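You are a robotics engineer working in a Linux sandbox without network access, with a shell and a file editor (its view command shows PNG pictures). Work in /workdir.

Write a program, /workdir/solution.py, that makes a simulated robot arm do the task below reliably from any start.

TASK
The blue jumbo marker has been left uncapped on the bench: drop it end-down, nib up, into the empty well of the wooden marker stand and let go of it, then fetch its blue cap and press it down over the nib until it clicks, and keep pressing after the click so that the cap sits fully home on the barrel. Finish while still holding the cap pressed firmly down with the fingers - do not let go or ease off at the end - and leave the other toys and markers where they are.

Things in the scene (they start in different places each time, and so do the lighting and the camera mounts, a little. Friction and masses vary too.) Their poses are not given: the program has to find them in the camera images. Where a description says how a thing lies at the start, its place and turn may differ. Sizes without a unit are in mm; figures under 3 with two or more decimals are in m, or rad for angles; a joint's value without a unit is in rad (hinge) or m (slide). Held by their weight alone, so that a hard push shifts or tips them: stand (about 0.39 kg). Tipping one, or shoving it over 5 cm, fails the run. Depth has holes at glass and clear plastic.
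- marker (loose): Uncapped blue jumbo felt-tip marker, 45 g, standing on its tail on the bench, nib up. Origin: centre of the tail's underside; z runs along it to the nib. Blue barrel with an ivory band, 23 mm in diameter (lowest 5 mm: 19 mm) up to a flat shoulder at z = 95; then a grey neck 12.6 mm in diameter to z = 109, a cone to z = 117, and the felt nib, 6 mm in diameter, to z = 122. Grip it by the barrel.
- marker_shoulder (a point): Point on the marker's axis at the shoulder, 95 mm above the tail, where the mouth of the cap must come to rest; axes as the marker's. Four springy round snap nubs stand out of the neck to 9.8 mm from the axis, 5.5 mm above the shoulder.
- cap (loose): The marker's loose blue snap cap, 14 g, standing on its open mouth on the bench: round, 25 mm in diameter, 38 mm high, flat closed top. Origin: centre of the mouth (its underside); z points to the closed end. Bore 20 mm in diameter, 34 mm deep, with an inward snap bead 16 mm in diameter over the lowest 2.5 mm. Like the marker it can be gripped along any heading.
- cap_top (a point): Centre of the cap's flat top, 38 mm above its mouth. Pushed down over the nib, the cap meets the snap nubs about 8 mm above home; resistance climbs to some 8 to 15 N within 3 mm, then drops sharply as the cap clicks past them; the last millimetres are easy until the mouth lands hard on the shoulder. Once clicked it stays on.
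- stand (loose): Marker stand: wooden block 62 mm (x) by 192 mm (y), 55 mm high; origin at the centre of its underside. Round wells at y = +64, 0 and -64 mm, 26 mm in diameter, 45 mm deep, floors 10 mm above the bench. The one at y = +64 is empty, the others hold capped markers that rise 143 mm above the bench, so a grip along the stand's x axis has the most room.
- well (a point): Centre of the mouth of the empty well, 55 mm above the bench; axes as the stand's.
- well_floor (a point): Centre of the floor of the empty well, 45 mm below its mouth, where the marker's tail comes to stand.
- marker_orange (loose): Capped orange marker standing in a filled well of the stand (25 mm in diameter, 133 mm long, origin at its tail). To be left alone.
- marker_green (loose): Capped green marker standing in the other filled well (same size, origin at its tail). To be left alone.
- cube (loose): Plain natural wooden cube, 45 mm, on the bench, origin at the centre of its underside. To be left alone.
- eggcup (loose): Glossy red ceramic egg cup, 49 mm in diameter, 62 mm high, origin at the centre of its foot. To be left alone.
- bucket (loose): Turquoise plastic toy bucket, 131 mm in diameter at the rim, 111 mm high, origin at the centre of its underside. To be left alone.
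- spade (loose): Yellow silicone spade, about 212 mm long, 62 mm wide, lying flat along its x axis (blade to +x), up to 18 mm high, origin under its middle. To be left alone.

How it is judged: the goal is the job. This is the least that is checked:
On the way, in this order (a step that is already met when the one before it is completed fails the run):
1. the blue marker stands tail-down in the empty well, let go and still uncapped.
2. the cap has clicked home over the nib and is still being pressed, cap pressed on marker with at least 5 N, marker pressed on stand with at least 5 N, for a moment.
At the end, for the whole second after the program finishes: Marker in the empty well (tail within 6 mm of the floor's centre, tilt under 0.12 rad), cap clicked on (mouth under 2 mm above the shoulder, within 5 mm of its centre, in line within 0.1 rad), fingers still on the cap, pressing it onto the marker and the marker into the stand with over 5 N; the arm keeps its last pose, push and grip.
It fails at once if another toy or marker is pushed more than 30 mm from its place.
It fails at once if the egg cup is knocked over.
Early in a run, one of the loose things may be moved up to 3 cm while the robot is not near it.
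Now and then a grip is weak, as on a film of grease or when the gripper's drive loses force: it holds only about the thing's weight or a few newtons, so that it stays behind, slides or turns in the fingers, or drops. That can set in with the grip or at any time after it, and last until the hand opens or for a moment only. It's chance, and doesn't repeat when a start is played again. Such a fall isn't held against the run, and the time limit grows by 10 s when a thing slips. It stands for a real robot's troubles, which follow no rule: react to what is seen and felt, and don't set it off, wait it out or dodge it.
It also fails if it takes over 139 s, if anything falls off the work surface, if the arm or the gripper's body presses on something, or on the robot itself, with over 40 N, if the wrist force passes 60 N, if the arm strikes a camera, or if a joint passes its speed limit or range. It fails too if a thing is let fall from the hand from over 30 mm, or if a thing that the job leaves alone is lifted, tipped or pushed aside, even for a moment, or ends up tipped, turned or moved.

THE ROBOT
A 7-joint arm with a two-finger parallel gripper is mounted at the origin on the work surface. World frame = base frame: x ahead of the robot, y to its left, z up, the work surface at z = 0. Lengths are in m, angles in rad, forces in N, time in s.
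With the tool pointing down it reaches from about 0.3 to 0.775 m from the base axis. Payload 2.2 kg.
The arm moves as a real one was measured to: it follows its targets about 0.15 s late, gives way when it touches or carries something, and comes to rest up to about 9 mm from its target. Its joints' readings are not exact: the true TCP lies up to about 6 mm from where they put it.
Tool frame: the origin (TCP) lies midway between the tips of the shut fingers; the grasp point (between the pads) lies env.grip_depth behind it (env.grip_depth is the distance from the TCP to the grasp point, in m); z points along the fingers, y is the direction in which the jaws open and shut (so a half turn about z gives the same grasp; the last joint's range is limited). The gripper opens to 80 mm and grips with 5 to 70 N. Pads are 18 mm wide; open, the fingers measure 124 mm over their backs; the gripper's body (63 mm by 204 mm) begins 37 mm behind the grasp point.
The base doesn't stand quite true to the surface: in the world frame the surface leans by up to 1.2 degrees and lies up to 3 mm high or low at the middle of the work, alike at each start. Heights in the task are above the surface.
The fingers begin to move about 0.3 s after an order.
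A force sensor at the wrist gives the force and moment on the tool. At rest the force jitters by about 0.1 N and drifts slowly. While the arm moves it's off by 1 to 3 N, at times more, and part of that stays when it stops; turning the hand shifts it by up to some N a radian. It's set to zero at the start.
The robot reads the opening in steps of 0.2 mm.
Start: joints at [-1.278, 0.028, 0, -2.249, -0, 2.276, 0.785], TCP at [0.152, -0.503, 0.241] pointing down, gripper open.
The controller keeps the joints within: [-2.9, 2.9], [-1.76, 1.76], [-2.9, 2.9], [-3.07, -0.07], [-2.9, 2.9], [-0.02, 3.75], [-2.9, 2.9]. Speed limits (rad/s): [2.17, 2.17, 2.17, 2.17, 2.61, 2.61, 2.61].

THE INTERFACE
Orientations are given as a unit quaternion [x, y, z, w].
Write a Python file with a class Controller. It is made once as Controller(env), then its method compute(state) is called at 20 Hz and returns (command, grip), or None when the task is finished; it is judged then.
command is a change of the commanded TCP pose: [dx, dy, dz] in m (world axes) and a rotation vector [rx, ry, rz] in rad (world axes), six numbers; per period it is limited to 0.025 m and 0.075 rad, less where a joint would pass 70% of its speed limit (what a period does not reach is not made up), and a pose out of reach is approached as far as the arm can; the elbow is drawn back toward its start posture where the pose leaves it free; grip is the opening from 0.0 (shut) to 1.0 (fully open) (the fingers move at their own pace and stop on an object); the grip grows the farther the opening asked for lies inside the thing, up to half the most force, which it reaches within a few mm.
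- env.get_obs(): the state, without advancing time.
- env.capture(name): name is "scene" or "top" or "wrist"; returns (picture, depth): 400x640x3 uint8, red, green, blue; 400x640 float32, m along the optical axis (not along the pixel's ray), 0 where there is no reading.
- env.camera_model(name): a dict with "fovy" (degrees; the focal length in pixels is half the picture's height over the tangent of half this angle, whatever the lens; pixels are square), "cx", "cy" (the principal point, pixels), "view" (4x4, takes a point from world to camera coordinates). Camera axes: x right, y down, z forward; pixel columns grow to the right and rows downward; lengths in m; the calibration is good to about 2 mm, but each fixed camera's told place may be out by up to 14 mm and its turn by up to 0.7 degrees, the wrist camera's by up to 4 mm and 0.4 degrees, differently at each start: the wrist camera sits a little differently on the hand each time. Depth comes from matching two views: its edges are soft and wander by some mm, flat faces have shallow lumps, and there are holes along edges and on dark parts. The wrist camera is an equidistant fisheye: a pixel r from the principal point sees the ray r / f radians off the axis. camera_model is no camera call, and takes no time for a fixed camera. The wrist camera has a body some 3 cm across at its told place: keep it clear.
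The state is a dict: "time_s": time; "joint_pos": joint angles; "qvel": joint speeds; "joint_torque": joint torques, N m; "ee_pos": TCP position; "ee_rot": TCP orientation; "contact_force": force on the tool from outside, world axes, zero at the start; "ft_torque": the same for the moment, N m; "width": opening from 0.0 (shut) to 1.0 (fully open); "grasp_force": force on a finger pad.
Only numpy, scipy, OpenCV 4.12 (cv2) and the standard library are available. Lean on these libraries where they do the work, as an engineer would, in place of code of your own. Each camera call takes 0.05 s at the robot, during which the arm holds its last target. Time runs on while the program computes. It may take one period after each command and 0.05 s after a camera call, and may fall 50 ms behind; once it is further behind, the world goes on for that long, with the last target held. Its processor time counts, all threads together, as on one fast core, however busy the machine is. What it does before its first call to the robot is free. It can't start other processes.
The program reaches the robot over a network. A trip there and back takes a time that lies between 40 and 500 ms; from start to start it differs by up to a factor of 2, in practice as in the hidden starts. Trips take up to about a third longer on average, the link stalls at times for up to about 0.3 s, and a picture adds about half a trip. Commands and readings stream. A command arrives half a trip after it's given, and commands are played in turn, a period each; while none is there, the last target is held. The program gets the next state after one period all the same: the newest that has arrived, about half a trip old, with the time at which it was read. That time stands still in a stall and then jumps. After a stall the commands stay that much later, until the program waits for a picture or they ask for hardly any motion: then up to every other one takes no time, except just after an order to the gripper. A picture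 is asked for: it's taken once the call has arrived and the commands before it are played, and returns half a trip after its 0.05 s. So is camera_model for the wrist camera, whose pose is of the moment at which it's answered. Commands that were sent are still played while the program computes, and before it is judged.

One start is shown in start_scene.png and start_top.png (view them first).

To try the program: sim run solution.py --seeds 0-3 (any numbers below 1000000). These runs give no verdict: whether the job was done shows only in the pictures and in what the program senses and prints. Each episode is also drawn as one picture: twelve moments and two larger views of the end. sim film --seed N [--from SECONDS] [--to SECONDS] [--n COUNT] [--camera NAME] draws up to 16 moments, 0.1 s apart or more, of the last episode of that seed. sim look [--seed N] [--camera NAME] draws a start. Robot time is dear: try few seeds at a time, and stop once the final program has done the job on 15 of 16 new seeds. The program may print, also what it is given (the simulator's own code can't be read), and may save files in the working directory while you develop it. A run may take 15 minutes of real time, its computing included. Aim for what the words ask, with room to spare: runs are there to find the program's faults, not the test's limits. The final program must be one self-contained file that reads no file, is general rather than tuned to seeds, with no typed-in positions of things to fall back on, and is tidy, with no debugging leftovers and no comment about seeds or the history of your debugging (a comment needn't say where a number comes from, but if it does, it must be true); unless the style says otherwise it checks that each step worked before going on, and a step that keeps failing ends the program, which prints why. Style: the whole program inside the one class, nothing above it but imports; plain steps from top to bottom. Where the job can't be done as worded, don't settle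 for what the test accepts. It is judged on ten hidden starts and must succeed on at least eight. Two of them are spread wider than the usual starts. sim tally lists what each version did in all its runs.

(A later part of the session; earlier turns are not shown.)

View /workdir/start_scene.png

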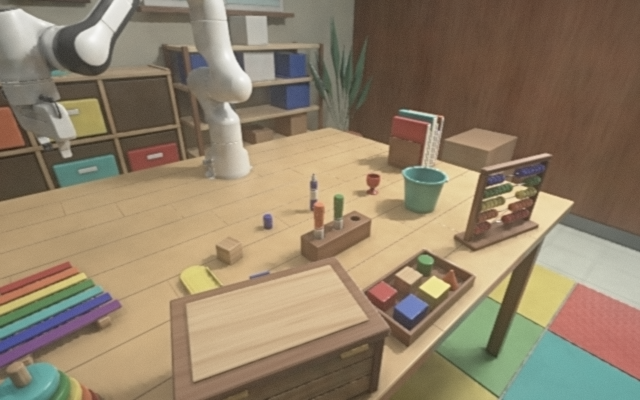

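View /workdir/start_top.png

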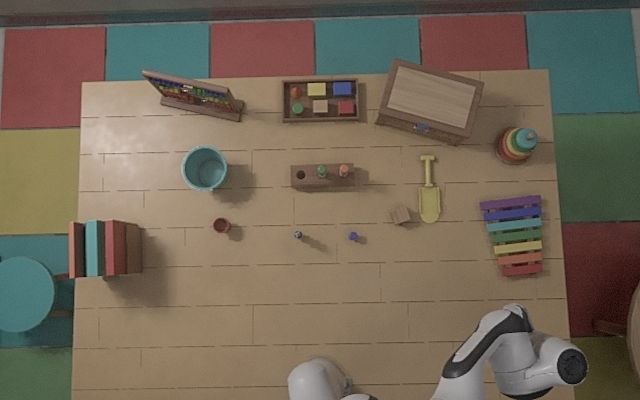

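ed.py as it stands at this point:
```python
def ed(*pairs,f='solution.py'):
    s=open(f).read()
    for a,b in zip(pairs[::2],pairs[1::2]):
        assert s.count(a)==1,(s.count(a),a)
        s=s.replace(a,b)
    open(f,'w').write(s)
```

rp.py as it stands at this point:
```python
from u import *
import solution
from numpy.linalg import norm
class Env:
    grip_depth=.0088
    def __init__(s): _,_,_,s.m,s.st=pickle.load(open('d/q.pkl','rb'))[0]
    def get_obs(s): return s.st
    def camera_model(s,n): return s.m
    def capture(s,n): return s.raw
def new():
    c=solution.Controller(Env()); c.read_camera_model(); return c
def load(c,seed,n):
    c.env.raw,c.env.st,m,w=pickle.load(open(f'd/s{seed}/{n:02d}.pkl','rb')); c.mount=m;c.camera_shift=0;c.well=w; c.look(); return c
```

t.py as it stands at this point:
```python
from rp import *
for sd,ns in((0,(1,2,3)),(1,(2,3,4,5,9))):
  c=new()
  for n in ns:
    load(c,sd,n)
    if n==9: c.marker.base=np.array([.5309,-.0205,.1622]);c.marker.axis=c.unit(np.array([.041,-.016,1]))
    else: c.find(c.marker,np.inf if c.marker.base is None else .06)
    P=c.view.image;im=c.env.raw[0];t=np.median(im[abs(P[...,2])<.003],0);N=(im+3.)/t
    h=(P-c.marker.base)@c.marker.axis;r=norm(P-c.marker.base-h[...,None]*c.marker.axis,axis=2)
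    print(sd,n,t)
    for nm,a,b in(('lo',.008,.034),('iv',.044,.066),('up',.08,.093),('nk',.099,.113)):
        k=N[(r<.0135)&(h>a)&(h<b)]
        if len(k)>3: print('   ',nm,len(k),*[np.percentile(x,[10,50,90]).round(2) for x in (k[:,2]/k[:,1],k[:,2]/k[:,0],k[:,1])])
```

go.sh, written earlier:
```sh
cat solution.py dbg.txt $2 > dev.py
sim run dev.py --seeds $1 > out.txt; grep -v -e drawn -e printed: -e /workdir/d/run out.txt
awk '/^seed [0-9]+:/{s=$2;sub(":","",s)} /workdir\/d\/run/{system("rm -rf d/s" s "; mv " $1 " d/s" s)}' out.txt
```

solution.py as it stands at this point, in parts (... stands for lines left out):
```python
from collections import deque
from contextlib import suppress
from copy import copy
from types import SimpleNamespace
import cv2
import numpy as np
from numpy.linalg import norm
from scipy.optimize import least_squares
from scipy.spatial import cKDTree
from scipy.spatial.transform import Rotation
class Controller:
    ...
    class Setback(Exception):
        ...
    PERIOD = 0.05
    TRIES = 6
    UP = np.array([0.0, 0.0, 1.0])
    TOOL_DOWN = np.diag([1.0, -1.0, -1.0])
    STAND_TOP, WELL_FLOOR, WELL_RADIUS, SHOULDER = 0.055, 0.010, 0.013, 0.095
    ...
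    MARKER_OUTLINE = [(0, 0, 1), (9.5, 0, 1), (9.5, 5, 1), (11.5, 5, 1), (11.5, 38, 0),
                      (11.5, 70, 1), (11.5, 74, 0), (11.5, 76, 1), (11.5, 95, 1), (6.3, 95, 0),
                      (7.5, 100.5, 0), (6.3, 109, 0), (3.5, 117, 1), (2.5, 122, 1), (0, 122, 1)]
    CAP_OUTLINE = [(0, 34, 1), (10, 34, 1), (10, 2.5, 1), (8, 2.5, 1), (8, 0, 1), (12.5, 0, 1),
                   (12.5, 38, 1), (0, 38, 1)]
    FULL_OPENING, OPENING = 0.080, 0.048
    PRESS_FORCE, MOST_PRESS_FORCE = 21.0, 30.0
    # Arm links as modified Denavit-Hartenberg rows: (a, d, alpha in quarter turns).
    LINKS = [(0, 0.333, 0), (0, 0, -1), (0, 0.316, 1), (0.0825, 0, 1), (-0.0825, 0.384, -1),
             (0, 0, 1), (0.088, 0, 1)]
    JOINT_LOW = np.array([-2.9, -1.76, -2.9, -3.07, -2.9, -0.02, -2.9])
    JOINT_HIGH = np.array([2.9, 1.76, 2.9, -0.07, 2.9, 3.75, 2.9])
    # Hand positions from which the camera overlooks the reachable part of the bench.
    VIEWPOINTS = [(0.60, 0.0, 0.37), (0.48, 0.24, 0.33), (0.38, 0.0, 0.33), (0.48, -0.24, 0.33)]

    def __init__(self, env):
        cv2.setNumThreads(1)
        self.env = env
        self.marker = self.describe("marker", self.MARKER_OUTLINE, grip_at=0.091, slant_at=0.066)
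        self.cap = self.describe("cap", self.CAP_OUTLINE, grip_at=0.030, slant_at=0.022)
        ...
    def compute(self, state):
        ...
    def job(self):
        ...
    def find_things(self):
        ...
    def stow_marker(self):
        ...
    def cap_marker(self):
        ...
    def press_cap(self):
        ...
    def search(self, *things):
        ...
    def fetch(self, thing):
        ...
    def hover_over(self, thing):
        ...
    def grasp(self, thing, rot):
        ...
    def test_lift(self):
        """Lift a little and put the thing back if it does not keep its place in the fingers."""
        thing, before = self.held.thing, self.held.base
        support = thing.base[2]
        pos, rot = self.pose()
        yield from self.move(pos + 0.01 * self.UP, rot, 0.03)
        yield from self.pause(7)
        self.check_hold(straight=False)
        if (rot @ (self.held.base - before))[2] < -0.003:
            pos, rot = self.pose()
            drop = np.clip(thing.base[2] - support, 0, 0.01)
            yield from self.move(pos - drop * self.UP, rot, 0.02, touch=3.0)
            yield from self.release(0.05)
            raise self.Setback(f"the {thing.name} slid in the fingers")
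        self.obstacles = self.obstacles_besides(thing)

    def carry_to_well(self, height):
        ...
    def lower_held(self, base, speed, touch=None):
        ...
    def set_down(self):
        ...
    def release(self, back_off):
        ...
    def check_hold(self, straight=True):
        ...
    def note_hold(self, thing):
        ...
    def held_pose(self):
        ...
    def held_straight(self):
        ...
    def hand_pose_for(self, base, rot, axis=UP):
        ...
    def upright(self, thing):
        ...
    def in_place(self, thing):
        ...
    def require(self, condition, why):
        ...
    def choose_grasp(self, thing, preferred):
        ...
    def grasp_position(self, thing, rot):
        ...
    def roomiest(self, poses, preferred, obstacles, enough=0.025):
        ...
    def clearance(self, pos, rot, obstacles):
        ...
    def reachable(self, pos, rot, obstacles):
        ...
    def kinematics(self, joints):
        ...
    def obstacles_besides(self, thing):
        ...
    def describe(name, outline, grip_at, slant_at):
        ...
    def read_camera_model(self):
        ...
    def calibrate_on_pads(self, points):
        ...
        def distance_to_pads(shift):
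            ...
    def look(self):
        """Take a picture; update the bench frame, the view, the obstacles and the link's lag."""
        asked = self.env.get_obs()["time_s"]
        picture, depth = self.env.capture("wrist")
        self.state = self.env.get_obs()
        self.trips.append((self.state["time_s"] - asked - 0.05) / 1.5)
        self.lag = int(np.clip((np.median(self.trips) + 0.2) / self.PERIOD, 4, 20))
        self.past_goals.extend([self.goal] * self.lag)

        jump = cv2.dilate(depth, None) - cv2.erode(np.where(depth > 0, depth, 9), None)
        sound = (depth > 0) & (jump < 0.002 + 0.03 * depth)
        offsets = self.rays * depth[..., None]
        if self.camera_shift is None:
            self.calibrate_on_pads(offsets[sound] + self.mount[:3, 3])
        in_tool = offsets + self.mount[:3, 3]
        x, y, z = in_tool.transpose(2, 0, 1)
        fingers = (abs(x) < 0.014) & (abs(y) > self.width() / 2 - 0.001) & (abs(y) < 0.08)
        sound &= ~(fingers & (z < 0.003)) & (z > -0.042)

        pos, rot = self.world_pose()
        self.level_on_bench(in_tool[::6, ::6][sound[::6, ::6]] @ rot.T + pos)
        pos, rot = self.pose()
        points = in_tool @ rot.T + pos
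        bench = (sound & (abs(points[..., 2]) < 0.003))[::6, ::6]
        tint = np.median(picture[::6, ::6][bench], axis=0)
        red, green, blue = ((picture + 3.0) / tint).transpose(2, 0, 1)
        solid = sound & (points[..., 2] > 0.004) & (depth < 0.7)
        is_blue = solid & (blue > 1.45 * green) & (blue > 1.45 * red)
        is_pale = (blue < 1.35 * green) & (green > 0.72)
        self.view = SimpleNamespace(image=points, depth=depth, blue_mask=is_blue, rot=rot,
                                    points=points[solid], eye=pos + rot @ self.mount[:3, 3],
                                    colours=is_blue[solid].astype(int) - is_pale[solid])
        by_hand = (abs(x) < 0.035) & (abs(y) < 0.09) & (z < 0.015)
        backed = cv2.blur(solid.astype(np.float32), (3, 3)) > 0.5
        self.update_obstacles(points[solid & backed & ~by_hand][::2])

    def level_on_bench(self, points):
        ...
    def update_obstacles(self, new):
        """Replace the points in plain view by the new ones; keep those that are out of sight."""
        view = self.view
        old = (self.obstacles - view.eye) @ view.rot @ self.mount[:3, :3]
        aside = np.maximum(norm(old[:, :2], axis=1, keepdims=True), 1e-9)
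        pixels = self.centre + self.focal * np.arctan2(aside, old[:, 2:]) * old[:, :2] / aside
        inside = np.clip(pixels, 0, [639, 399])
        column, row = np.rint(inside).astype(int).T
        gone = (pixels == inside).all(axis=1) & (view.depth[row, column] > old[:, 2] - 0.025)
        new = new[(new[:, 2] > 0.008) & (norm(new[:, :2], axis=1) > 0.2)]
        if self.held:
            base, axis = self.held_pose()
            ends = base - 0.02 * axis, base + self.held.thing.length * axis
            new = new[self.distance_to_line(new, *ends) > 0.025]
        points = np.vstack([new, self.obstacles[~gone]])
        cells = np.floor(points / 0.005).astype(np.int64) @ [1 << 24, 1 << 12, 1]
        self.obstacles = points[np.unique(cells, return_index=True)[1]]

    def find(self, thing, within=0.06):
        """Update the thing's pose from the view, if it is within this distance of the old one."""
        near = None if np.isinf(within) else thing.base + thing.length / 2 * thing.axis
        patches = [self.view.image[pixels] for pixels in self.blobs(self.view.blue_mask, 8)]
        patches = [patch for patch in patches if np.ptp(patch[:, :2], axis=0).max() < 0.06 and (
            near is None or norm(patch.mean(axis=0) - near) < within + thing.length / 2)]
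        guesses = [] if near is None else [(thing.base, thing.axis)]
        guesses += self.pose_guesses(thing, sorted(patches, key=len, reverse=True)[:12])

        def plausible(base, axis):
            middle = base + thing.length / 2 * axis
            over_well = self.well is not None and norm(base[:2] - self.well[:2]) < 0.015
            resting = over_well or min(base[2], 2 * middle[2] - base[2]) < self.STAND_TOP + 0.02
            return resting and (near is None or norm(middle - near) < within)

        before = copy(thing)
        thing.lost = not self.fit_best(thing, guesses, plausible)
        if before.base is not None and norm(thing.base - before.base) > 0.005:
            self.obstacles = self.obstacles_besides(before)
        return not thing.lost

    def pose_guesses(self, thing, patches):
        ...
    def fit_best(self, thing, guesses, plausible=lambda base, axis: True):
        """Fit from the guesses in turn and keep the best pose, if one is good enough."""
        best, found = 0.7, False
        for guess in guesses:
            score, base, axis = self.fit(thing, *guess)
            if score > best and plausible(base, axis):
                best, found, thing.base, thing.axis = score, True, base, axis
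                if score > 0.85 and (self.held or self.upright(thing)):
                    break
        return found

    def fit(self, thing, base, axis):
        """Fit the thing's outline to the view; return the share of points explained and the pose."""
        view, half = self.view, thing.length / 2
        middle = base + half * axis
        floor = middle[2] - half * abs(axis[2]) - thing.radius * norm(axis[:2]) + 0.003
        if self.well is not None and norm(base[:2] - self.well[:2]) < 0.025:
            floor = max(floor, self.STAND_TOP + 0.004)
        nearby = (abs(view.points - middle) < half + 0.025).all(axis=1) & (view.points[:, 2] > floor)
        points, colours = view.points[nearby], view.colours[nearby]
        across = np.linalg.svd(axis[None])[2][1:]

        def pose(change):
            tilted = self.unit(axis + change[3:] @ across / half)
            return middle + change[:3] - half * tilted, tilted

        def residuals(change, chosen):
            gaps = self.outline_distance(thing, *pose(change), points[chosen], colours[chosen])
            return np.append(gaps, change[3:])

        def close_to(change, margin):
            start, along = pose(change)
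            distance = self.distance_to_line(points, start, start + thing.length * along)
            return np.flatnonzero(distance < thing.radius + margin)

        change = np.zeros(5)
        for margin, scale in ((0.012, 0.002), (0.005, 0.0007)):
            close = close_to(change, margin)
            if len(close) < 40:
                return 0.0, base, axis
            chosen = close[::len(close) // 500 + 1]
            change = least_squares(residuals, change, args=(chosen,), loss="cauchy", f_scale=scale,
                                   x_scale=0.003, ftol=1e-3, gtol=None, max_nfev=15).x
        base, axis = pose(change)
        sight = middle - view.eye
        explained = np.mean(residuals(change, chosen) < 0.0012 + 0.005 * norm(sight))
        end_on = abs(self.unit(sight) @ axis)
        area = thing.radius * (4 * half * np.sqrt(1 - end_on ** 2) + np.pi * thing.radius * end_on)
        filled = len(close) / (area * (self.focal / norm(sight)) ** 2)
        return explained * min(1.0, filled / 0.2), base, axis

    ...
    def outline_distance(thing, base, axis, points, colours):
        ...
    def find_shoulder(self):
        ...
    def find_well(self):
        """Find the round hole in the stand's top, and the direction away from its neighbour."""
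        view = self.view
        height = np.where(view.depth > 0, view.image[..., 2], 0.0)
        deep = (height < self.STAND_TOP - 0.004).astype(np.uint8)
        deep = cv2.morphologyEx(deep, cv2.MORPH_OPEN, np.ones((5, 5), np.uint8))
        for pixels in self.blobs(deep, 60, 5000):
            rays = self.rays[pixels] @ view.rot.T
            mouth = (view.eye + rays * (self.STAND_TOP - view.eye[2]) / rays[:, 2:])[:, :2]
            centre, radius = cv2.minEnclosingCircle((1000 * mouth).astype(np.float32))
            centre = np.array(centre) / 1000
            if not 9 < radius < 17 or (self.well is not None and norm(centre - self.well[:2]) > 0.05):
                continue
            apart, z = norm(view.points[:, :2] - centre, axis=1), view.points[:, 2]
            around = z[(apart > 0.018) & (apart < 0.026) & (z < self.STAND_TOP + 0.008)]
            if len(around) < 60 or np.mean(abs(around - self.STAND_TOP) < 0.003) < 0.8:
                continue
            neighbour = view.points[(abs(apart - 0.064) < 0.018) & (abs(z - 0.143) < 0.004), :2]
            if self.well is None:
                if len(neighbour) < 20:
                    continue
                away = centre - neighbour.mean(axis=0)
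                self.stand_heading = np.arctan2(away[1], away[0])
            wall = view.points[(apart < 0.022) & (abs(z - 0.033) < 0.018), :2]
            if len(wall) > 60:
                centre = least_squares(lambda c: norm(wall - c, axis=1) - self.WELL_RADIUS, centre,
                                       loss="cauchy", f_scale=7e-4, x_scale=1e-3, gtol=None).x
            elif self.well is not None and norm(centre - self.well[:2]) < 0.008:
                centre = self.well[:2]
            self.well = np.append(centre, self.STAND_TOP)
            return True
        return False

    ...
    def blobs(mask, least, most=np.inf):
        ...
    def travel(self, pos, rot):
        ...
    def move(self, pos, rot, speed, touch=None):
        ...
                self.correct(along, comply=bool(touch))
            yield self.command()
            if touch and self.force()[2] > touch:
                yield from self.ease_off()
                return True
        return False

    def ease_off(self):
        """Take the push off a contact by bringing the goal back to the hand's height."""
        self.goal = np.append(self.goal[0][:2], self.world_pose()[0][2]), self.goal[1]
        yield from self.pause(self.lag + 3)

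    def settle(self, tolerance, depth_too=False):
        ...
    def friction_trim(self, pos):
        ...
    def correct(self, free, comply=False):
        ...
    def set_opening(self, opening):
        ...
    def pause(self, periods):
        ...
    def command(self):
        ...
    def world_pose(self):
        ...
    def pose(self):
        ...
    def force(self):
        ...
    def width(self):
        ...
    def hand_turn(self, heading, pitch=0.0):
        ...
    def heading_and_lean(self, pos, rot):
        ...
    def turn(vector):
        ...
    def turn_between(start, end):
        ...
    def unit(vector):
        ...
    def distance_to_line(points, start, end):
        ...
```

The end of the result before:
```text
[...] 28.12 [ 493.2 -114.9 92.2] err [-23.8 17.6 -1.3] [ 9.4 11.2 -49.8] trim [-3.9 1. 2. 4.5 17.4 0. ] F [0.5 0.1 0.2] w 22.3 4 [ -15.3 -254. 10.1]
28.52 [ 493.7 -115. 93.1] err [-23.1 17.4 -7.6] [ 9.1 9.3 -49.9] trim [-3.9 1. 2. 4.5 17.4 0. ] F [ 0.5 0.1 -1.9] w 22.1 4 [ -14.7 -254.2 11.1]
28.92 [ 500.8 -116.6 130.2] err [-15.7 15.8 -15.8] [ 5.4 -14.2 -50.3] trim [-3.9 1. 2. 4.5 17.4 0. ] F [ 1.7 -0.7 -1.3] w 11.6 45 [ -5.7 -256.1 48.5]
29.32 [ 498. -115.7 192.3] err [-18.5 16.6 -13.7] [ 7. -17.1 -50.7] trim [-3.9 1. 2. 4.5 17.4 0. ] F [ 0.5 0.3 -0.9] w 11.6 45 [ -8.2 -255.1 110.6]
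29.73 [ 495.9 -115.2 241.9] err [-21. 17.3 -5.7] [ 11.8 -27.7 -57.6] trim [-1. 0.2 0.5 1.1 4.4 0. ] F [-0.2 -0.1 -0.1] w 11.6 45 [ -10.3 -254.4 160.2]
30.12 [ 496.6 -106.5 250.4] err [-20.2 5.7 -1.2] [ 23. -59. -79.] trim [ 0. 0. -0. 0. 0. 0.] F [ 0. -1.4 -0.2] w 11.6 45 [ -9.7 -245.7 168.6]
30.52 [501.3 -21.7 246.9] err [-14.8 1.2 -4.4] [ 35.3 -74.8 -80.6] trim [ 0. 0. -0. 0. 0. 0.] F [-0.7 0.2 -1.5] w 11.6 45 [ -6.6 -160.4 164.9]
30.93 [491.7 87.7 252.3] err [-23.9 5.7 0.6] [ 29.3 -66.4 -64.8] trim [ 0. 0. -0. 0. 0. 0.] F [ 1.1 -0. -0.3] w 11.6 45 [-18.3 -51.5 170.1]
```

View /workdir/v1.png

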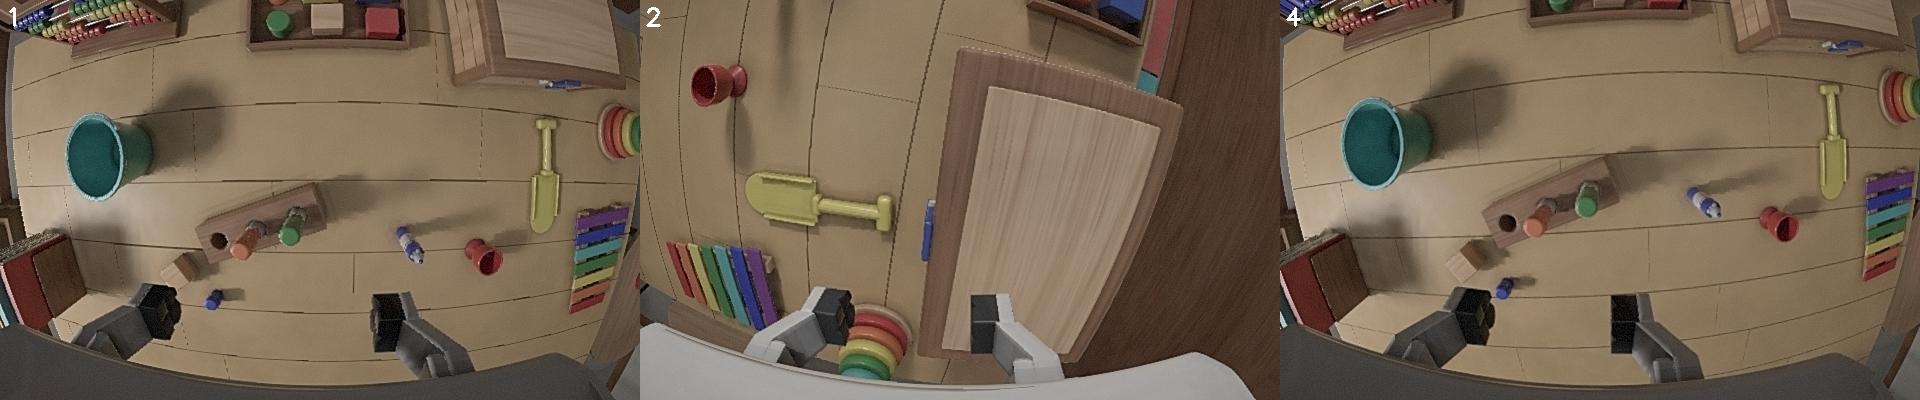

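```bash
cd /workdir; python3 - <<'E'
from ed import ed
ed("""        view = self.view
        old = (self.obstacles - view.eye) @ view.rot @ self.mount[:3, :3]
        aside = np.maximum(norm(old[:, :2], axis=1, keepdims=True), 1e-9)
        pixels = self.centre + self.focal * np.arctan2(aside, old[:, 2:]) * old[:, :2] / aside
        inside = np.clip(pixels, 0, [639, 399])
        column, row = np.rint(inside).astype(int).T
        gone = (pixels == inside).all(axis=1) & (view.depth[row, column] > old[:, 2] - 0.025)
""","""        gone = self.depth_beyond(self.obstacles) > -0.025
""",
"""    def find(self, thing""",'''    def depth_beyond(self, points):
        """How far behind each point the camera saw a surface; -inf where it has no reading."""
        local = (points - self.view.eye) @ self.view.rot @ self.mount[:3, :3]
        aside = np.maximum(norm(local[:, :2], axis=1, keepdims=True), 1e-9)
        pixels = self.centre + self.focal * np.arctan2(aside, local[:, 2:]) * local[:, :2] / aside
        inside = np.clip(pixels, 0, [639, 399])
        column, row = np.rint(inside).astype(int).T
        depth = self.view.depth[row, column]
        return np.where((pixels == inside).all(axis=1) & (depth > 0), depth - local[:, 2], -np.inf)

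    def find(self, thing''',
"""        return explained * min(1.0, filled / 0.2), base, axis
""","""        core = base + np.linspace(0.15, 0.85, 10)[:, None] * thing.length * axis
        opaque = np.mean(self.depth_beyond(core) < 0.035)
        return explained * opaque * min(1.0, filled / 0.2), base, axis
""",
"return the share of points explained and the pose.","return a score from 0 to 1, the base and the axis.",
"""            return resting and (near is None or norm(middle - near) < within)
""","""            in_reach = 0.25 < norm(middle[:2]) < 0.79
            return resting and in_reach and (near is None or norm(middle - near) < within)
""","score > 0.85 and (self.held or self.upright(thing))","score > 0.93 and (self.held or self.upright(thing))",
"""        self.past_goals.extend([self.goal] * self.lag)
""","""        self.catch_up()
""",
"""    def ease_off(self):""",'''    def catch_up(self):
        """After a picture all commands are played: start afresh if the arm dropped part of them."""
        pos, rot = self.world_pose()
        astray = norm(pos - self.sent[0]) > 0.016 or norm(self.turn_between(rot, self.sent[1])) > 0.08
        if astray and self.force()[2] < 5:
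            self.goal = self.sent = pos, rot
            self.trim, self.direction = np.zeros(6), 0
        self.past_goals.extend([self.goal] * self.lag)

    def ease_off(self):''',
"""        if (rot @ (self.held.base - before))[2] < -0.003:
""","""        if (rot @ (self.held.base - before))[2] < -0.003 or self.state["grasp_force"] < 15:
""","""f"the {thing.name} slid in the fingers")""","""f"the grip on the {thing.name} is too weak")""",
"Lift a little and put the thing back if it does not keep its place in the fingers.","Lift a little, and put the thing back if it slides or the fingers lack force.",
"(0.60, 0.0, 0.37)","(0.57, 0.0, 0.37)")
E
cat > t.py <<'E'
from rp import *
for sd in range(10):
    c=new();load(c,sd,1)
    for t in (c.marker,c.cap):
        pat=[c.view.image[x] for x in c.blobs(c.view.blue_mask,8)];pat=[p for p in pat if np.ptp(p[:,:2],axis=0).max()<.06]
        r=[c.fit(t,*g) for g in c.pose_guesses(t,pat)]
        print(sd,t.name,[(round(float(s),2),(b*1e3).astype(int).tolist(),round(float(a[2]),1)) for s,b,a in r if s>.62])
for f in sorted(glob.glob('d/p*.pkl')):
  for i in (3,6,7):
    c=new();n,im,d,m,o=pickle.load(open(f,'rb'))[i];c.env.raw=im,d;c.env.st=o;c.look()
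    print(c.camera_shift,[(c.find(t,np.inf) and c.fit(t,t.base,t.axis)[:2]) for t in (c.marker,c.cap)])
c=new();ims=[]
for n in range(1,11):
    load(c,3,n)
    if n in(1,10):
        o=c.obstacles;o=o[np.argsort(o[:,2])]*1e3;col=cv2.applyColorMap(np.clip(o[:,2]*1.7,0,255).astype(np.uint8)[None],cv2.COLORMAP_TURBO)[0][:,::-1]
        ims.append(cv2.erode(plot(-o[:,1],-o[:,0],col,(-500,500),(-850,-300),1,100),None))
cv2.imwrite('v0.png',np.hstack(ims))
E
python3 t.py
cat > drop.txt <<'E'

B2=Controller
class Controller(B2):
    done=False
    def compute(s,st):
        if not s.done and s.held and s.held.thing.name==WHAT and s.held_pose()[0][2]>HT:
            s.done=True; s.fl=8
        c=super().compute(st)
        if s.fl and c is not None:
            s.fl-=1; return c[0],0.45
        return c
E
(cat drop.txt; echo 'WHAT="marker";HT=.03') > dm.txt; (cat drop.txt; echo 'WHAT="cap";HT=.03') > dc.txt; bash go.sh 10-11 dm.txt;  bash go.sh 12-13 dc.txt
```

View /workdir/v0.png

```text
0 marker [(0.78, [794, -367, 44], 1.0), (0.96, [428, -180, 0], 1.0), (0.96, [428, -180, 0], 1.0), (0.96, [428, -180, 0], 1.0), (0.86, [428, -181, 105], -1.0)]
0 cap [(0.71, [838, 266, 175], 1.0), (0.85, [790, -368, 106], 1.0), (0.99, [455, 32, 0], 1.0), (0.78, [430, -180, 75], 1.0), (0.78, [430, -180, 75], 1.0), (0.75, [873, -104, 16], -0.1), (0.74, [872, -65, 14], -0.0), (0.64, [873, -104, 15], -0.1), (0.67, [888, -83, 16], -0.0), (0.66, [889, -93, 14], 0.1), (0.68, [871, -59, 15], -0.1), (0.91, [454, 32, 38], -1.0), (1.0, [426, 32, 26], 0.1), (1.0, [440, 9, 28], -0.0), (0.99, [449, 9, 27], 0.0), (0.99, [465, 53, 27], 0.0), (0.99, [463, 54, 24], 0.1), (0.99, [440, 57, 27], 0.0)]
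1 marker [(0.69, [850, 252, 110], 1.0), (1.0, [553, -6, 0], 1.0), (1.0, [553, -6, 0], 1.0), (1.0, [553, -6, 0], 1.0), (1.0, [553, -6, 0], 1.0), (0.8, [568, -4, 24], 0.0), (0.78, [480, -52, 27], -0.0)]
1 cap [(0.64, [853, 254, 174], 1.0), (1.0, [494, -48, 0], 1.0), (0.68, [844, -82, 15], -0.2), (0.9, [493, -46, 38], -1.0), (1.0, [466, -45, 28], 0.0), (1.0, [478, -69, 30], -0.1), (0.99, [496, -69, 26], 0.0), (0.99, [499, -38, 26], 0.1), (0.98, [494, -34, 28], -0.0), (1.0, [479, -22, 26], 0.0)]
2 marker [(0.78, [788, -373, 45], 1.0), (0.98, [569, 255, 0], 1.0), (0.98, [569, 255, 0], 1.0), (0.99, [569, 255, 0], 1.0), (0.92, [568, 258, 108], -1.0)]
2 cap [(0.76, [782, -375, 109], 0.9), (0.88, [569, 256, 75], 1.0), (0.88, [569, 256, 75], 1.0), (1.0, [500, -24, 0], 1.0), (0.7, [892, -114, 15], -0.3), (0.73, [860, -71, 15], 0.0), (0.74, [873, -107, 14], 0.0), (0.65, [887, -91, 15], -0.0), (0.67, [888, -100, 14], 0.0), (0.66, [893, -75, 10], 0.2), (0.89, [499, -25, 39], -1.0), (0.98, [470, -26, 27], -0.0), (1.0, [486, -50, 25], 0.0), (0.99, [505, -48, 26], 0.1), (0.91, [518, -24, 26], 0.1), (0.98, [499, 0, 24], 0.1), (1.0, [484, -1, 28], -0.0)]
3 marker [(0.62, [898, 390, 93], 1.0), (0.8, [775, -350, 45], 1.0), (0.98, [512, -336, 0], 1.0), (0.98, [512, -336, 0], 1.0), (0.98, [512, -336, 0], 1.0), (0.84, [515, -339, 106], -1.0)]
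3 cap [(0.74, [887, 384, 175], 0.9), (0.84, [777, -345, 102], 1.0), (1.0, [628, 165, 0], 1.0), (0.74, [516, -335, 74], 1.0), (0.74, [516, -335, 74], 1.0), (0.69, [872, -104, 16], -0.3), (0.72, [855, -72, -4], 0.3), (0.67, [872, -104, 15], -0.5), (0.66, [873, -94, 10], 0.2), (0.73, [886, -85, 0], -0.1), (0.68, [875, -70, -4], 0.5), (0.73, [858, -57, -4], 0.1), (0.9, [628, 168, 39], -1.0), (1.0, [604, 167, 27], -0.0), (0.98, [620, 161, 28], -0.0), (1.0, [650, 170, 27], 0.0), (1.0, [638, 168, 27], 0.0), (1.0, [639, 189, 28], 0.0), (1.0, [611, 190, 26], 0.0)]
4 marker [(0.83, [780, -390, 45], 1.0), (0.96, [470, 190, 0], 1.0), (0.89, [466, 186, 104], -1.0)]
4 cap [(0.81, [779, -386, 102], 1.0), (0.87, [471, 185, 65], 1.0), (0.87, [471, 185, 65], 1.0), (0.99, [395, -313, 0], 1.0), (0.69, [893, -107, 12], -0.4), (0.71, [857, -72, -5], 0.3), (0.74, [871, -106, 15], -0.4), (0.66, [872, -97, 11], 0.1), (0.7, [885, -98, 2], 0.4), (0.67, [877, -71, -2], 0.5), (0.69, [871, -57, 16], -0.1), (0.95, [394, -316, 38], -1.0), (1.0, [368, -315, 26], 0.0), (1.0, [381, -335, 26], -0.0), (1.0, [408, -336, 26], 0.0), (0.96, [405, -322, 25], 0.0), (1.0, [374, -298, 26], 0.0), (0.99, [374, -304, 27], -0.0)]
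5 marker [(0.83, [772, -358, 45], 1.0), (0.96, [573, -105, 0], 1.0), (0.96, [573, -105, 0], 1.0), (0.95, [573, -105, 0], 1.0), (0.7, [568, -106, 115], -1.0)]
5 cap [(0.87, [776, -357, 102], 1.0), (1.0, [517, -345, 0], 1.0), (0.88, [873, -70, 8], -1.0), (0.86, [844, -65, -2], -0.0), (0.8, [873, -90, -1], -0.1), (0.81, [882, -80, -4], 0.1), (0.85, [881, -69, -2], 0.0), (0.82, [875, -52, -3], 0.0), (0.84, [853, -54, -1], -0.0), (0.77, [894, -88, 11], -0.4), (0.73, [880, -89, -4], 0.2), (0.71, [883, -126, -5], 0.3), (0.78, [889, -99, 0], -0.1), (0.66, [896, -122, 4], -0.2), (0.7, [895, -92, 6], -0.3), (0.79, [867, -69, -3], 0.1), (0.93, [516, -342, 39], -1.0), (1.0, [487, -343, 27], 0.0), (1.0, [497, -365, 29], -0.1), (0.99, [534, -360, 27], 0.0), (0.99, [537, -357, 30], -0.1), (0.85, [529, -320, 24], 0.1), (0.99, [492, -334, 25], 0.1)]
6 marker [(0.7, [781, -368, 44], 1.0), (0.94, [604, 4, 0], 1.0), (0.94, [604, 4, 0], 1.0)]
6 cap [(0.79, [779, -367, 102], 1.0), (0.73, [606, 5, 80], 0.9), (0.73, [606, 5, 80], 0.9), (0.99, [541, 129, 0], 1.0), (0.68, [875, -102, 19], -0.5), (0.68, [853, -74, -2], 0.5), (0.68, [871, -102, 12], -0.5), (0.77, [887, -79, -2], -0.0), (0.66, [885, -86, 0], -0.1), (0.67, [875, -69, -5], 0.5), (0.77, [858, -54, -2], 0.0), (0.9, [541, 129, 39], -1.0), (1.0, [513, 129, 28], -0.1), (1.0, [522, 114, 26], 0.0), (0.89, [558, 114, 26], 0.1), (1.0, [560, 141, 28], -0.1), (1.0, [560, 149, 27], -0.0), (1.0, [521, 150, 26], 0.1)]
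7 marker [(0.81, [788, -388, 45], 1.0), (0.99, [452, -126, 1], 1.0), (0.92, [454, -127, 108], -1.0)]
7 cap [(0.84, [790, -387, 102], 1.0), (0.98, [533, 229, 0], 1.0), (0.75, [873, -69, 17], -0.2), (0.74, [857, -73, -3], 0.5), (0.64, [872, -101, 14], -0.5), (0.67, [871, -92, 14], 0.0), (0.68, [885, -88, 1], -0.1), (0.66, [875, -70, -4], 0.5), (0.74, [857, -57, -3], 0.0), (0.9, [535, 231, 38], -1.0), (1.0, [508, 231, 29], -0.0), (1.0, [526, 223, 28], 0.0), (0.86, [545, 211, 27], -0.0), (1.0, [553, 246, 28], -0.0), (1.0, [548, 254, 28], -0.0), (1.0, [523, 256, 29], -0.1)]
8 marker [(0.86, [770, -341, 44], 1.0), (0.98, [520, -147, 0], 1.0), (0.98, [520, -147, 0], 1.0), (0.97, [520, -147, 0], 1.0), (0.76, [518, -146, 108], -1.0)]
8 cap [(0.85, [772, -342, 101], 1.0), (0.99, [390, 174, 0], 1.0), (0.71, [872, -104, 15], -0.0), (0.8, [847, -69, 16], -0.1), (0.63, [872, -103, 15], -0.5), (0.66, [887, -85, 9], 0.2), (0.74, [885, -85, 12], 0.1), (0.65, [876, -69, -4], 0.5), (0.73, [870, -54, 15], -0.0), (0.93, [391, 172, 38], -1.0), (0.99, [366, 172, 26], 0.1), (0.98, [386, 164, 26], -0.0), (0.96, [378, 150, 27], -0.0), (1.0, [404, 193, 28], -0.0), (0.99, [401, 198, 26], 0.0), (0.9, [375, 195, 31], -0.2)]
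9 marker [(0.98, [518, -25, 0], 1.0), (0.98, [518, -25, 0], 1.0), (0.98, [518, -25, 0], 1.0), (0.98, [518, -25, 0], 1.0), (0.73, [515, -22, 111], -1.0)]
9 cap [(0.7, [871, 351, 186], 0.4), (0.73, [777, -381, 102], 1.0), (0.68, [518, -25, 79], 1.0), (0.68, [518, -25, 79], 1.0), (0.68, [518, -25, 79], 1.0), (1.0, [441, 139, 0], 1.0), (0.92, [440, 140, 39], -1.0), (0.99, [416, 127, 28], 0.0), (1.0, [434, 132, 29], -0.1), (0.96, [429, 112, 29], -0.1), (1.0, [453, 162, 26], 0.1), (1.0, [454, 166, 28], 0.0), (1.0, [426, 164, 27], -0.0)]
[ 0.0026 -0.0015  0.0017] [(np.float64(0.984375), array([ 0.4361, -0.1617,  0.0004])), (np.float64(0.9967741935483871), array([0.4503, 0.0376, 0.    ]))]
[ 0.0025 -0.0014  0.0016] [(np.float64(0.9813333333333333), array([ 0.4354, -0.1638, -0.0002])), (np.float64(1.0), array([ 0.4524,  0.0352, -0.    ]))]
[ 0.0026 -0.0014  0.0016] [(np.float64(0.988), array([ 0.4356, -0.1594,  0.0005])), (np.float64(1.0), array([0.4505, 0.0392, 0.0001]))]
[0.0018 0.0028 0.0012] [(np.float64(0.975103734439834), array([ 0.5416, -0.024 , -0.0004])), (np.float64(1.0), array([ 0.4882, -0.0411, -0.0001]))]
[0.0018 0.0027 0.0012] [(np.float64(0.9794344473007712), array([ 0.5408, -0.0244, -0.    ])), (np.float64(1.0), array([ 0.4921, -0.0448, -0.0001]))]
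[0.0018 0.0028 0.0012] [False, (np.float64(1.0), array([ 0.4894, -0.0366, -0.0001]))]
seed 10: ran (113.97 s, 1.59 s of it while the program computed)
  peaks (forces smoothed over 0.04 s; joint_speed as a share of its limit): {'wrist_N': 33.02, 'joint_speed': 0.57}
    20.4 s, stow_marker: the marker slipped out of the fingers
    86.8 s, cap_marker: the cap is not home
    98.3 s, cap_marker: cannot see the marker standing in the well
    101.9 s, cap_marker: cannot see the marker standing in the well
    105.5 s, cap_marker: cannot see the marker standing in the well
    108.9 s, cap_marker: cannot see the marker standing in the well
    112.3 s, cap_marker: cannot see the marker standing in the well
    Stopping: cap_marker failed 6 times, as listed above.
seed 11: ran (76.24 s, 0.76 s of it while the program computed)
  peaks (forces smoothed over 0.04 s; joint_speed as a share of its limit): {'wrist_N': 22.31, 'joint_speed': 0.48}
    18.7 s, stow_marker: the marker slipped out of the fingers
    Done: the cap is home and held down with 22 N.
2 run
seed 12: ran (104.1 s, 0.85 s of it while the program computed)
  peaks (forces smoothed over 0.04 s; joint_speed as a share of its limit): {'wrist_N': 11.12, 'joint_speed': 0.41}
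    48.9 s, cap_marker: the cap slipped out of the fingers
    72.0 s, cap_marker: the cap caught on the nib
    79.4 s, cap_marker: the cap caught on the nib
    86.9 s, cap_marker: the cap caught on the nib
    94.6 s, cap_marker: the cap caught on the nib
    102.4 s, cap_marker: the cap caught on the nib
    Stopping: cap_marker failed 6 times, as listed above.
seed 13: ran (65.84 s, 1.56 s of it while the program computed)
  peaks (forces smoothed over 0.04 s; joint_speed as a share of its limit): {'wrist_N': 2.22, 'joint_speed': 0.55}
    47.1 s, cap_marker: the cap slipped out of the fingers
    54.6 s, cap_marker: there is no room for the hand
    59.5 s, cap_marker: there is no room for the hand
    61.0 s, cap_marker: there is no room for the hand
    62.6 s, cap_marker: there is no room for the hand
    64.2 s, cap_marker: there is no room for the hand
    Stopping: cap_marker failed 6 times, as listed above.
2 run
```

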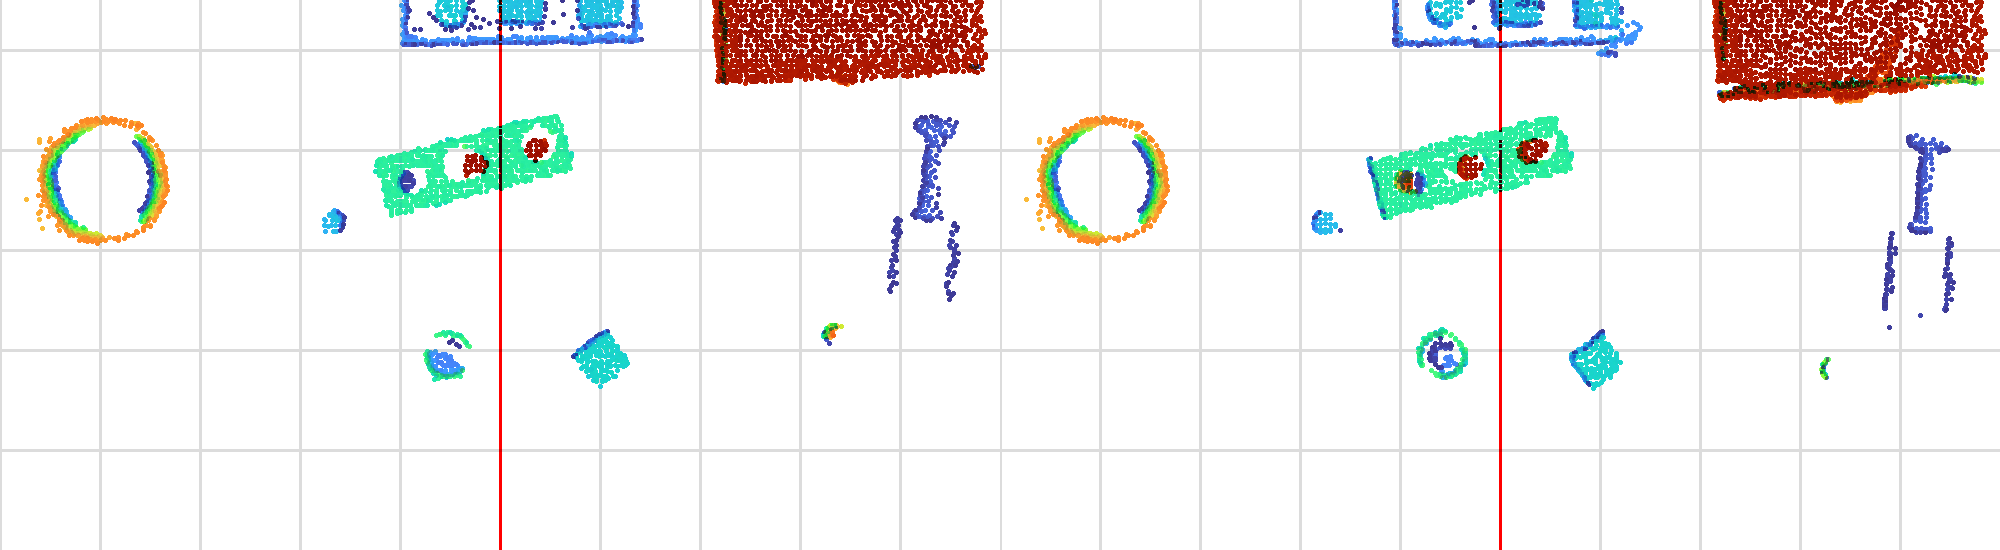

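```bash
cd /workdir; for s in 10 12 13; do echo == $s; awk -v s=$s '(s==10 && ($1>20&&$1<28 || $1>62&&$1<99)) || (s==12 && $1>47 && $1<76) || (s==13 && $1>45&&$1<60)' d/s$s/log | tr -s ' '| cut -c1-200; done; awk '$1>75&&$1<89&&NR%3==0' d/s10/trace | tr -s ' '
```

```text
== 10
21.2 look 5 tcp [666. 74.9 252. ] lag 14 q [ 0.2 0.4 -0.1 -1.7 0. 2.2 -0.3]
21.2 marker False [0.0]
24.1 look 6 tcp [574.7 1. 357.5] lag 14 q [ 0.1 -0.1 -0.1 -2.1 -0. 2.2 0.8]
24.1 marker True [0.77, 0.98] [547. 165.4 0.4] [ -0.7 1.7 100. ]
24.1 room 62.3 [79.7 0. 0. ] 12289
27.4 look 7 tcp [544.3 168.4 185. ] lag 14 q [ 0.2 0.2 0.1 -2.2 -0. 2.4 -0.2]
27.4 marker True [0.96] [545.5 173.1 0.2] [ 0. 0.3 100. ]
27.4 room 59.4 [79.7 0. 0. ] 12524
63.1 look 16 tcp [ 444.3 -143.8 52.2] lag 14 q [-0.3 0.3 -0. -2.5 -0. 2.9 -2.1]
63.1 cap True [1.0] [ 444.6 -140.5 4.1] [ -0.1 -2.4 100. ]
66.0 held [ 1.5 0.9 22.1] [ -1.1 -2.2 -100. ] w 24.1 gf 35.0
67.5 look 17 tcp [ 445.7 -142. 33.1] lag 14 q [-0.3 0.4 -0. -2.5 -0. 2.9 -2.1]
67.5 cap True [1.0] [ 443.9 -140.7 11. ] [ 0.8 -0.4 100. ]
67.5 held [ 2. 0.2 22.1] [ -0.2 -0.2 -100. ] w 24.1 gf 35.0
67.5 room 36.7 [79.7 0. 0. ] 13127
72.0 look 18 tcp [666.9 82.2 198.2] lag 14 q [ 0.1 0.5 0.1 -1.8 -0. 2.3 -0.5]
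72.0 cap True [1.0] [667.7 84. 176. ] [ -1.3 -0.2 100. ]
72.0 held [ 1.6 0.4 22.2] [ 1.2 -0.4 -100. ] w 24.1 gf 35.0
72.0 marker True [0.97] [669.3 84. 10.2] [ 0.1 -1.9 100. ]
74.4 look 19 tcp [669.5 80.4 166.2] lag 14 q [ 0.1 0.5 0. -1.8 -0. 2.3 -0.5]
74.4 cap True [1.0] [669.8 82.3 143.9] [ 0.5 -0.7 100. ]
74.4 held [ 1.9 0.1 22.2] [ -0.4 0.2 -100. ] w 24.1 gf 35.0
74.4 marker True [0.93, 0.3, 0.31, 0.76, 0.71] [669.4 83.3 10.2] [ 0.1 -1. 100. ]
83.9 look 20 tcp [670.9 81.5 130.9] lag 14 q [ 0.1 0.6 0. -1.8 -0. 2.4 -0.5]
83.9 cap True [1.0] [671.1 83.1 109.1] [ 1.6 1.1 100. ]
86.8 room 40.0 [79.7 0. 0. ] 13184
88.6 look 21 tcp [667.9 80. 237. ] lag 14 q [ 0.1 0.4 0. -1.7 -0. 2.2 -0.5]
88.6 cap True [1.0] [670. 81.8 109.3] [ 0.4 0.6 100. ]
88.6 room 38.9 [79.7 0. 0. ] 12414
92.6 look 22 tcp [671.5 83.1 154.7] lag 14 q [ 0.1 0.5 0. -1.7 -0. 2.3 -0.5]
92.6 cap True [1.0] [668.9 82.6 109.1] [ 1. -1.1 100. ]
97.5 held [ 0.5 -0.3 21.1] [ -1.5 1.6 -100. ] w 24.1 gf 35.0
98.3 look 23 tcp [669. 82.2 130. ] lag 14 q [ 0.1 0.6 0. -1.8 -0. 2.4 -0.5]
98.3 cap True [1.0] [669.1 82.8 109.2] [ 0.8 -0.5 100. ]
98.3 held [ 0.7 -0.1 20.8] [ -0.9 1.3 -100. ] w 24.1 gf 35.0
98.3 marker False [0.4, 0.4]
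== 12
49.6 look 13 tcp [639.3 100.8 200.1] lag 12 q [ 0.2 0.4 -0.1 -1.9 0. 2.3 -0.5]
49.6 cap False [0.0]
52.6 look 14 tcp [574.3 -1.7 365.8] lag 12 q [ 0.1 -0.1 -0.1 -2.1 -0. 2.2 0.8]
52.6 cap True [0.99] [464. 241.5 -0.9] [-1.4 -4.1 99.9]
52.6 room 89.9 [80.9 0. 0. ] 12577
56.3 look 15 tcp [464.2 243. 118.4] lag 12 q [ 0.4 0.2 0.1 -2.4 -0.1 2.6 -0.1]
56.3 cap True [0.99] [461.6 255.4 -0.2] [ -1. -1.4 100. ]
56.3 room 86.1 [80.9 0. 0. ] 12637
59.2 look 16 tcp [462.9 255.1 49. ] lag 12 q [ 0.5 0.4 0. -2.3 -0.1 2.8 -0.1]
59.2 cap True [1.0] [459.5 255.6 -0.1] [ 0.3 -0.6 100. ]
62.0 held [-0.6 -0.9 21.9] [ -0.7 0.5 -100. ] w 24.3 gf 35.0
63.4 look 17 tcp [461.3 255.3 28.8] lag 12 q [ 0.5 0.5 0. -2.3 -0.1 2.8 -0.1]
63.4 cap True [1.0] [461. 254.5 6.7] [ 0.1 -0.3 100. ]
63.4 held [-0.8 -0.1 22. ] [ -0.7 0.2 -100. ] w 24.3 gf 35.0
63.4 room 42.2 [80.9 0. 0. ] 12335
67.4 look 18 tcp [642.7 99.6 198.7] lag 12 q [ 0.3 0.4 -0.1 -1.9 0. 2.3 -0.5]
67.4 cap True [1.0] [642.8 98.9 176.7] [ -1.4 -1. 100. ]
67.4 held [-0.7 -0.2 22. ] [ -1.1 0.6 -100. ] w 24.3 gf 35.0
67.4 marker True [0.97] [644.7 102.5 9.8] [ -0.9 -0.6 100. ]
69.9 look 19 tcp [645. 103.8 166. ] lag 12 q [ 0.2 0.5 -0.1 -1.9 0. 2.3 -0.5]
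69.9 cap True [1.0] [644.9 103.2 143.8] [ -0.1 -1.6 100. ]
69.9 held [-0.7 0.1 22.1] [ -0.8 -0.3 -100. ] w 24.3 gf 35.0
69.9 marker True [0.98] [644.4 102.8 9.9] [ -0.7 -0.3 100. ]
73.7 look 20 tcp [646.3 103.6 193.7] lag 12 q [ 0.2 0.4 -0. -1.8 0. 2.3 -0.5]
73.7 cap True [1.0] [646. 103.4 171.5] [ 0.4 -3. 100. ]
73.7 held [-0.7 -0. 22.1] [ -1. 0.2 -100. ] w 24.3 gf 35.0
73.7 room 39.4 [80.9 0. 0. ] 12423
75.2 look 21 tcp [644.6 105. 196.6] lag 12 q [ 0.2 0.4 -0. -1.8 0. 2.3 -0.5]
75.2 cap True [0.99] [644.4 104.5 174.5] [ 0.7 -1.8 100. ]
75.2 held [-0.8 0. 22.1] [ -0.6 0.1 -100. ] w 24.3 gf 35.0
75.2 marker True [0.97] [644.8 101.7 10. ] [ -1.2 -0.4 100. ]
== 13
47.7 look 12 tcp [597.4 169.3 198. ] lag 11 q [ 0.4 0.3 -0.1 -2. 0. 2.4 -0.7]
47.7 cap False [0.0]
51.0 look 13 tcp [574.5 -7.9 366.2] lag 11 q [ 0.2 -0.1 -0.2 -2.1 -0. 2.2 0.8]
51.0 cap True [0.85, 0.79, 0.79, 0.86, 0.98, 0.98, 0.98, 0.98, 0.97, 0.97] [546.7 243.5 13.4] [99.5 -9.8 1.4]
51.0 room 4.0 [-5.6 2.4 24.9] 14660
54.6 look 14 tcp [614.4 237. 113.5] lag 11 q [ 0.3 0.8 0. -1.4 0.1 1.8 1.2]
54.6 cap True [1.0, 0.77, 1.0, 0.99, 0.9, 0.91, 0.85, 0.95] [545.5 252.1 12.7] [99.8 -5.5 -0.5]
59.5 look 15 tcp [566.4 251.1 108.4] lag 11 q [ 0.4 0.5 0.1 -2. -0.1 2.5 0.4]
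59.5 cap True [1.0, 0.63, 1.0, 0.91, 0.92, 0.97, 0.96, 0.93] [544.5 256.2 12.5] [99.9 -3.9 -0.1]
75.28 [669.5 80.4 166. ] err [ 0.5 -0.6 0. ] [ 6. -0.1 8.9] trim [ 6.5 0.7 -1.9 -4.5 -14.6 0. ] F [ 0.3 -0.1 0.3] w 24.1 35 [ 1.7 -0.8 143.7]
75.88 [668.8 80.2 154.3] err [-0.3 -0.6 0.9] [3.6 5. 9.1] trim [ 6.6 0.9 -1.9 -4.5 -14.6 0. ] F [ 0.4 -0. 0.5] w 24.1 35 [ 0.9 -1. 132. ]
76.47 [669.1 80.2 139.5] err [-0.1 -0.4 0.3] [2.5 4.9 9.3] trim [ 6.8 1.2 -1.9 -4.5 -14.6 0. ] F [ 0.2 -0.4 1.3] w 24.1 35 [ 1.2 -1.1 117.2]
77.08 [669.6 80.4 139. ] err [ 0.4 -0.2 1.8] [1.5 2.5 9.9] trim [ 6.6 1.3 -1.9 -4.5 -14.6 0. ] F [ 0. -0. 1.9] w 24.1 35 [ 1.8 -0.9 116.8]
77.67 [669.7 80.5 138.9] err [ 0.4 -0.1 2.5] [ 0.5 2.2 10.2] trim [ 6.4 1.3 -1.9 -4.5 -14.6 0. ] F [0.4 0.2 2.1] w 24.1 35 [ 1.8 -0.9 116.7]
78.28 [670.3 80.7 138.3] err [0.9 0.2 6.7] [ 0.2 -0.8 10.7] trim [ 6. 1.4 -1.9 -4.5 -14.6 0. ] F [-0.5 0.2 6.2] w 24.1 35 [ 2.5 -0.6 116.1]
78.88 [669.4 80.5 131.5] err [ 0. -0.1 4.7] [-0.9 3.5 10.7] trim [ 5.4 1.3 -2. -4.5 -14.6 0. ] F [0.9 0.2 0.7] w 24.1 35 [ 1.5 -0.9 109.3]
79.47 [670.4 80.6 131.1] err [0.9 0.1 9.1] [-0.9 0.6 10.8] trim [ 4.8 1.3 -2. -4.5 -14.6 0. ] F [-0.4 -0.5 8. ] w 24.1 35 [ 2.6 -0.7 108.9]
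80.08 [670.5 80.8 130.9] err [ 0.9 0.3 13.7] [-1. -0.3 11.1] trim [ 4.2 1.3 -2. -4.5 -14.6 0. ] F [-0.8 -0.5 12.1] w 24.1 35 [ 2.8 -0.6 108.7]
80.67 [671. 80.9 130.8] err [ 1.2 0.5 18.4] [-0.9 -2.3 11.4] trim [ 3.3 1.2 -2. -4.5 -14.6 0. ] F [-1.3 -0. 16.5] w 24.1 35 [ 3.2 -0.4 108.5]
81.28 [671.1 81.1 130.6] err [ 1.2 0.7 22.2] [-1. -3.1 11.6] trim [ 2.1 1. -2.1 -4.5 -14.6 0. ] F [-1.6 -0.2 19.9] w 24.1 35 [ 3.4 -0.3 108.4]
81.88 [671.2 81.1 130.5] err [ 1.1 0.8 23.6] [-1. -3.7 11.7] trim [ 0.6 0.7 -2.1 -4.5 -14.6 0. ] F [-2.1 -0.2 22.7] w 24.1 35 [ 3.4 -0.2 108.3]
82.47 [671.2 81.2 130.3] err [ 1.1 0.9 26.7] [-0.8 -4.9 11.9] trim [ -1.1 0.4 -2.2 -4.5 -14.6 0. ] F [-2.9 -0.2 27. ] w 24.1 35 [ 3.5 -0.1 108.1]
83.08 [670.9 81.5 130.9] err [ 0.8 1.1 30.4] [ -0.1 -10. 12.3] trim [ -3.1 0.1 -2.2 -4.5 -14.6 0. ] F [-3.2 -0.1 32.4] w 24.1 35 [ 3.3 0.2 108.7]
84.48 [671. 81.5 131.3] err [ 0.9 1.1 30.8] [ -0. -10.7 12.3] trim [ -3.1 0.1 -2.2 -4.5 -14.6 0. ] F [-2.6 0.1 23.8] w 24.1 35 [ 3.5 0.2 109.1]
85.08 [670.9 80.8 132.2] err [0.7 0.3 1.3] [ -0.7 -11.5 11.5] trim [ -3.1 0.1 -2.2 -4.5 -14.6 0. ] F [-0.8 0.2 7.2] w 24.1 35 
85.68 [667.8 79.9 129.2] err [-2.3 -0.6 -1.8] [-2. -4.4 10.8] trim [ -3.1 0.1 -2.2 -4.5 -14.6 0. ] F [ 0.6 -0.2 -0.2] w 34.2 0 
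86.28 [666.4 79.5 127.8] err [-3.7 -1. -3.2] [-0.7 -0.3 2.7] trim [-3.8 -0.3 0.9 -2.8 9.8 0. ] F [0.7 0.3 0.2] w 56.1 0 
86.88 [669.9 79.7 137.7] err [ 2.4 -0.5 -14.7] [ 0.1 -10.8 1.3] trim [-4. -0.5 2. -2.2 17.9 0. ] F [ 0.5 -0.8 -1.9] w 56.1 0 
87.48 [665.6 78.3 169.1] err [-0.9 -1.8 -3.1] [-10.6 7.3 8.6] trim [-4. -0.5 2. -2.2 17.9 0. ] F [ 0.4 -0.4 0.3] w 56.1 0 
88.96 [667.9 80. 237. ] err [-1.3 -3. 1.8] [-10.1 1.8 8.6] trim [ 3.4 1.3 -1.5 2.1 -13.4 0. ] F [ 0.4 -0.3 0. ] w 47.9 0
```

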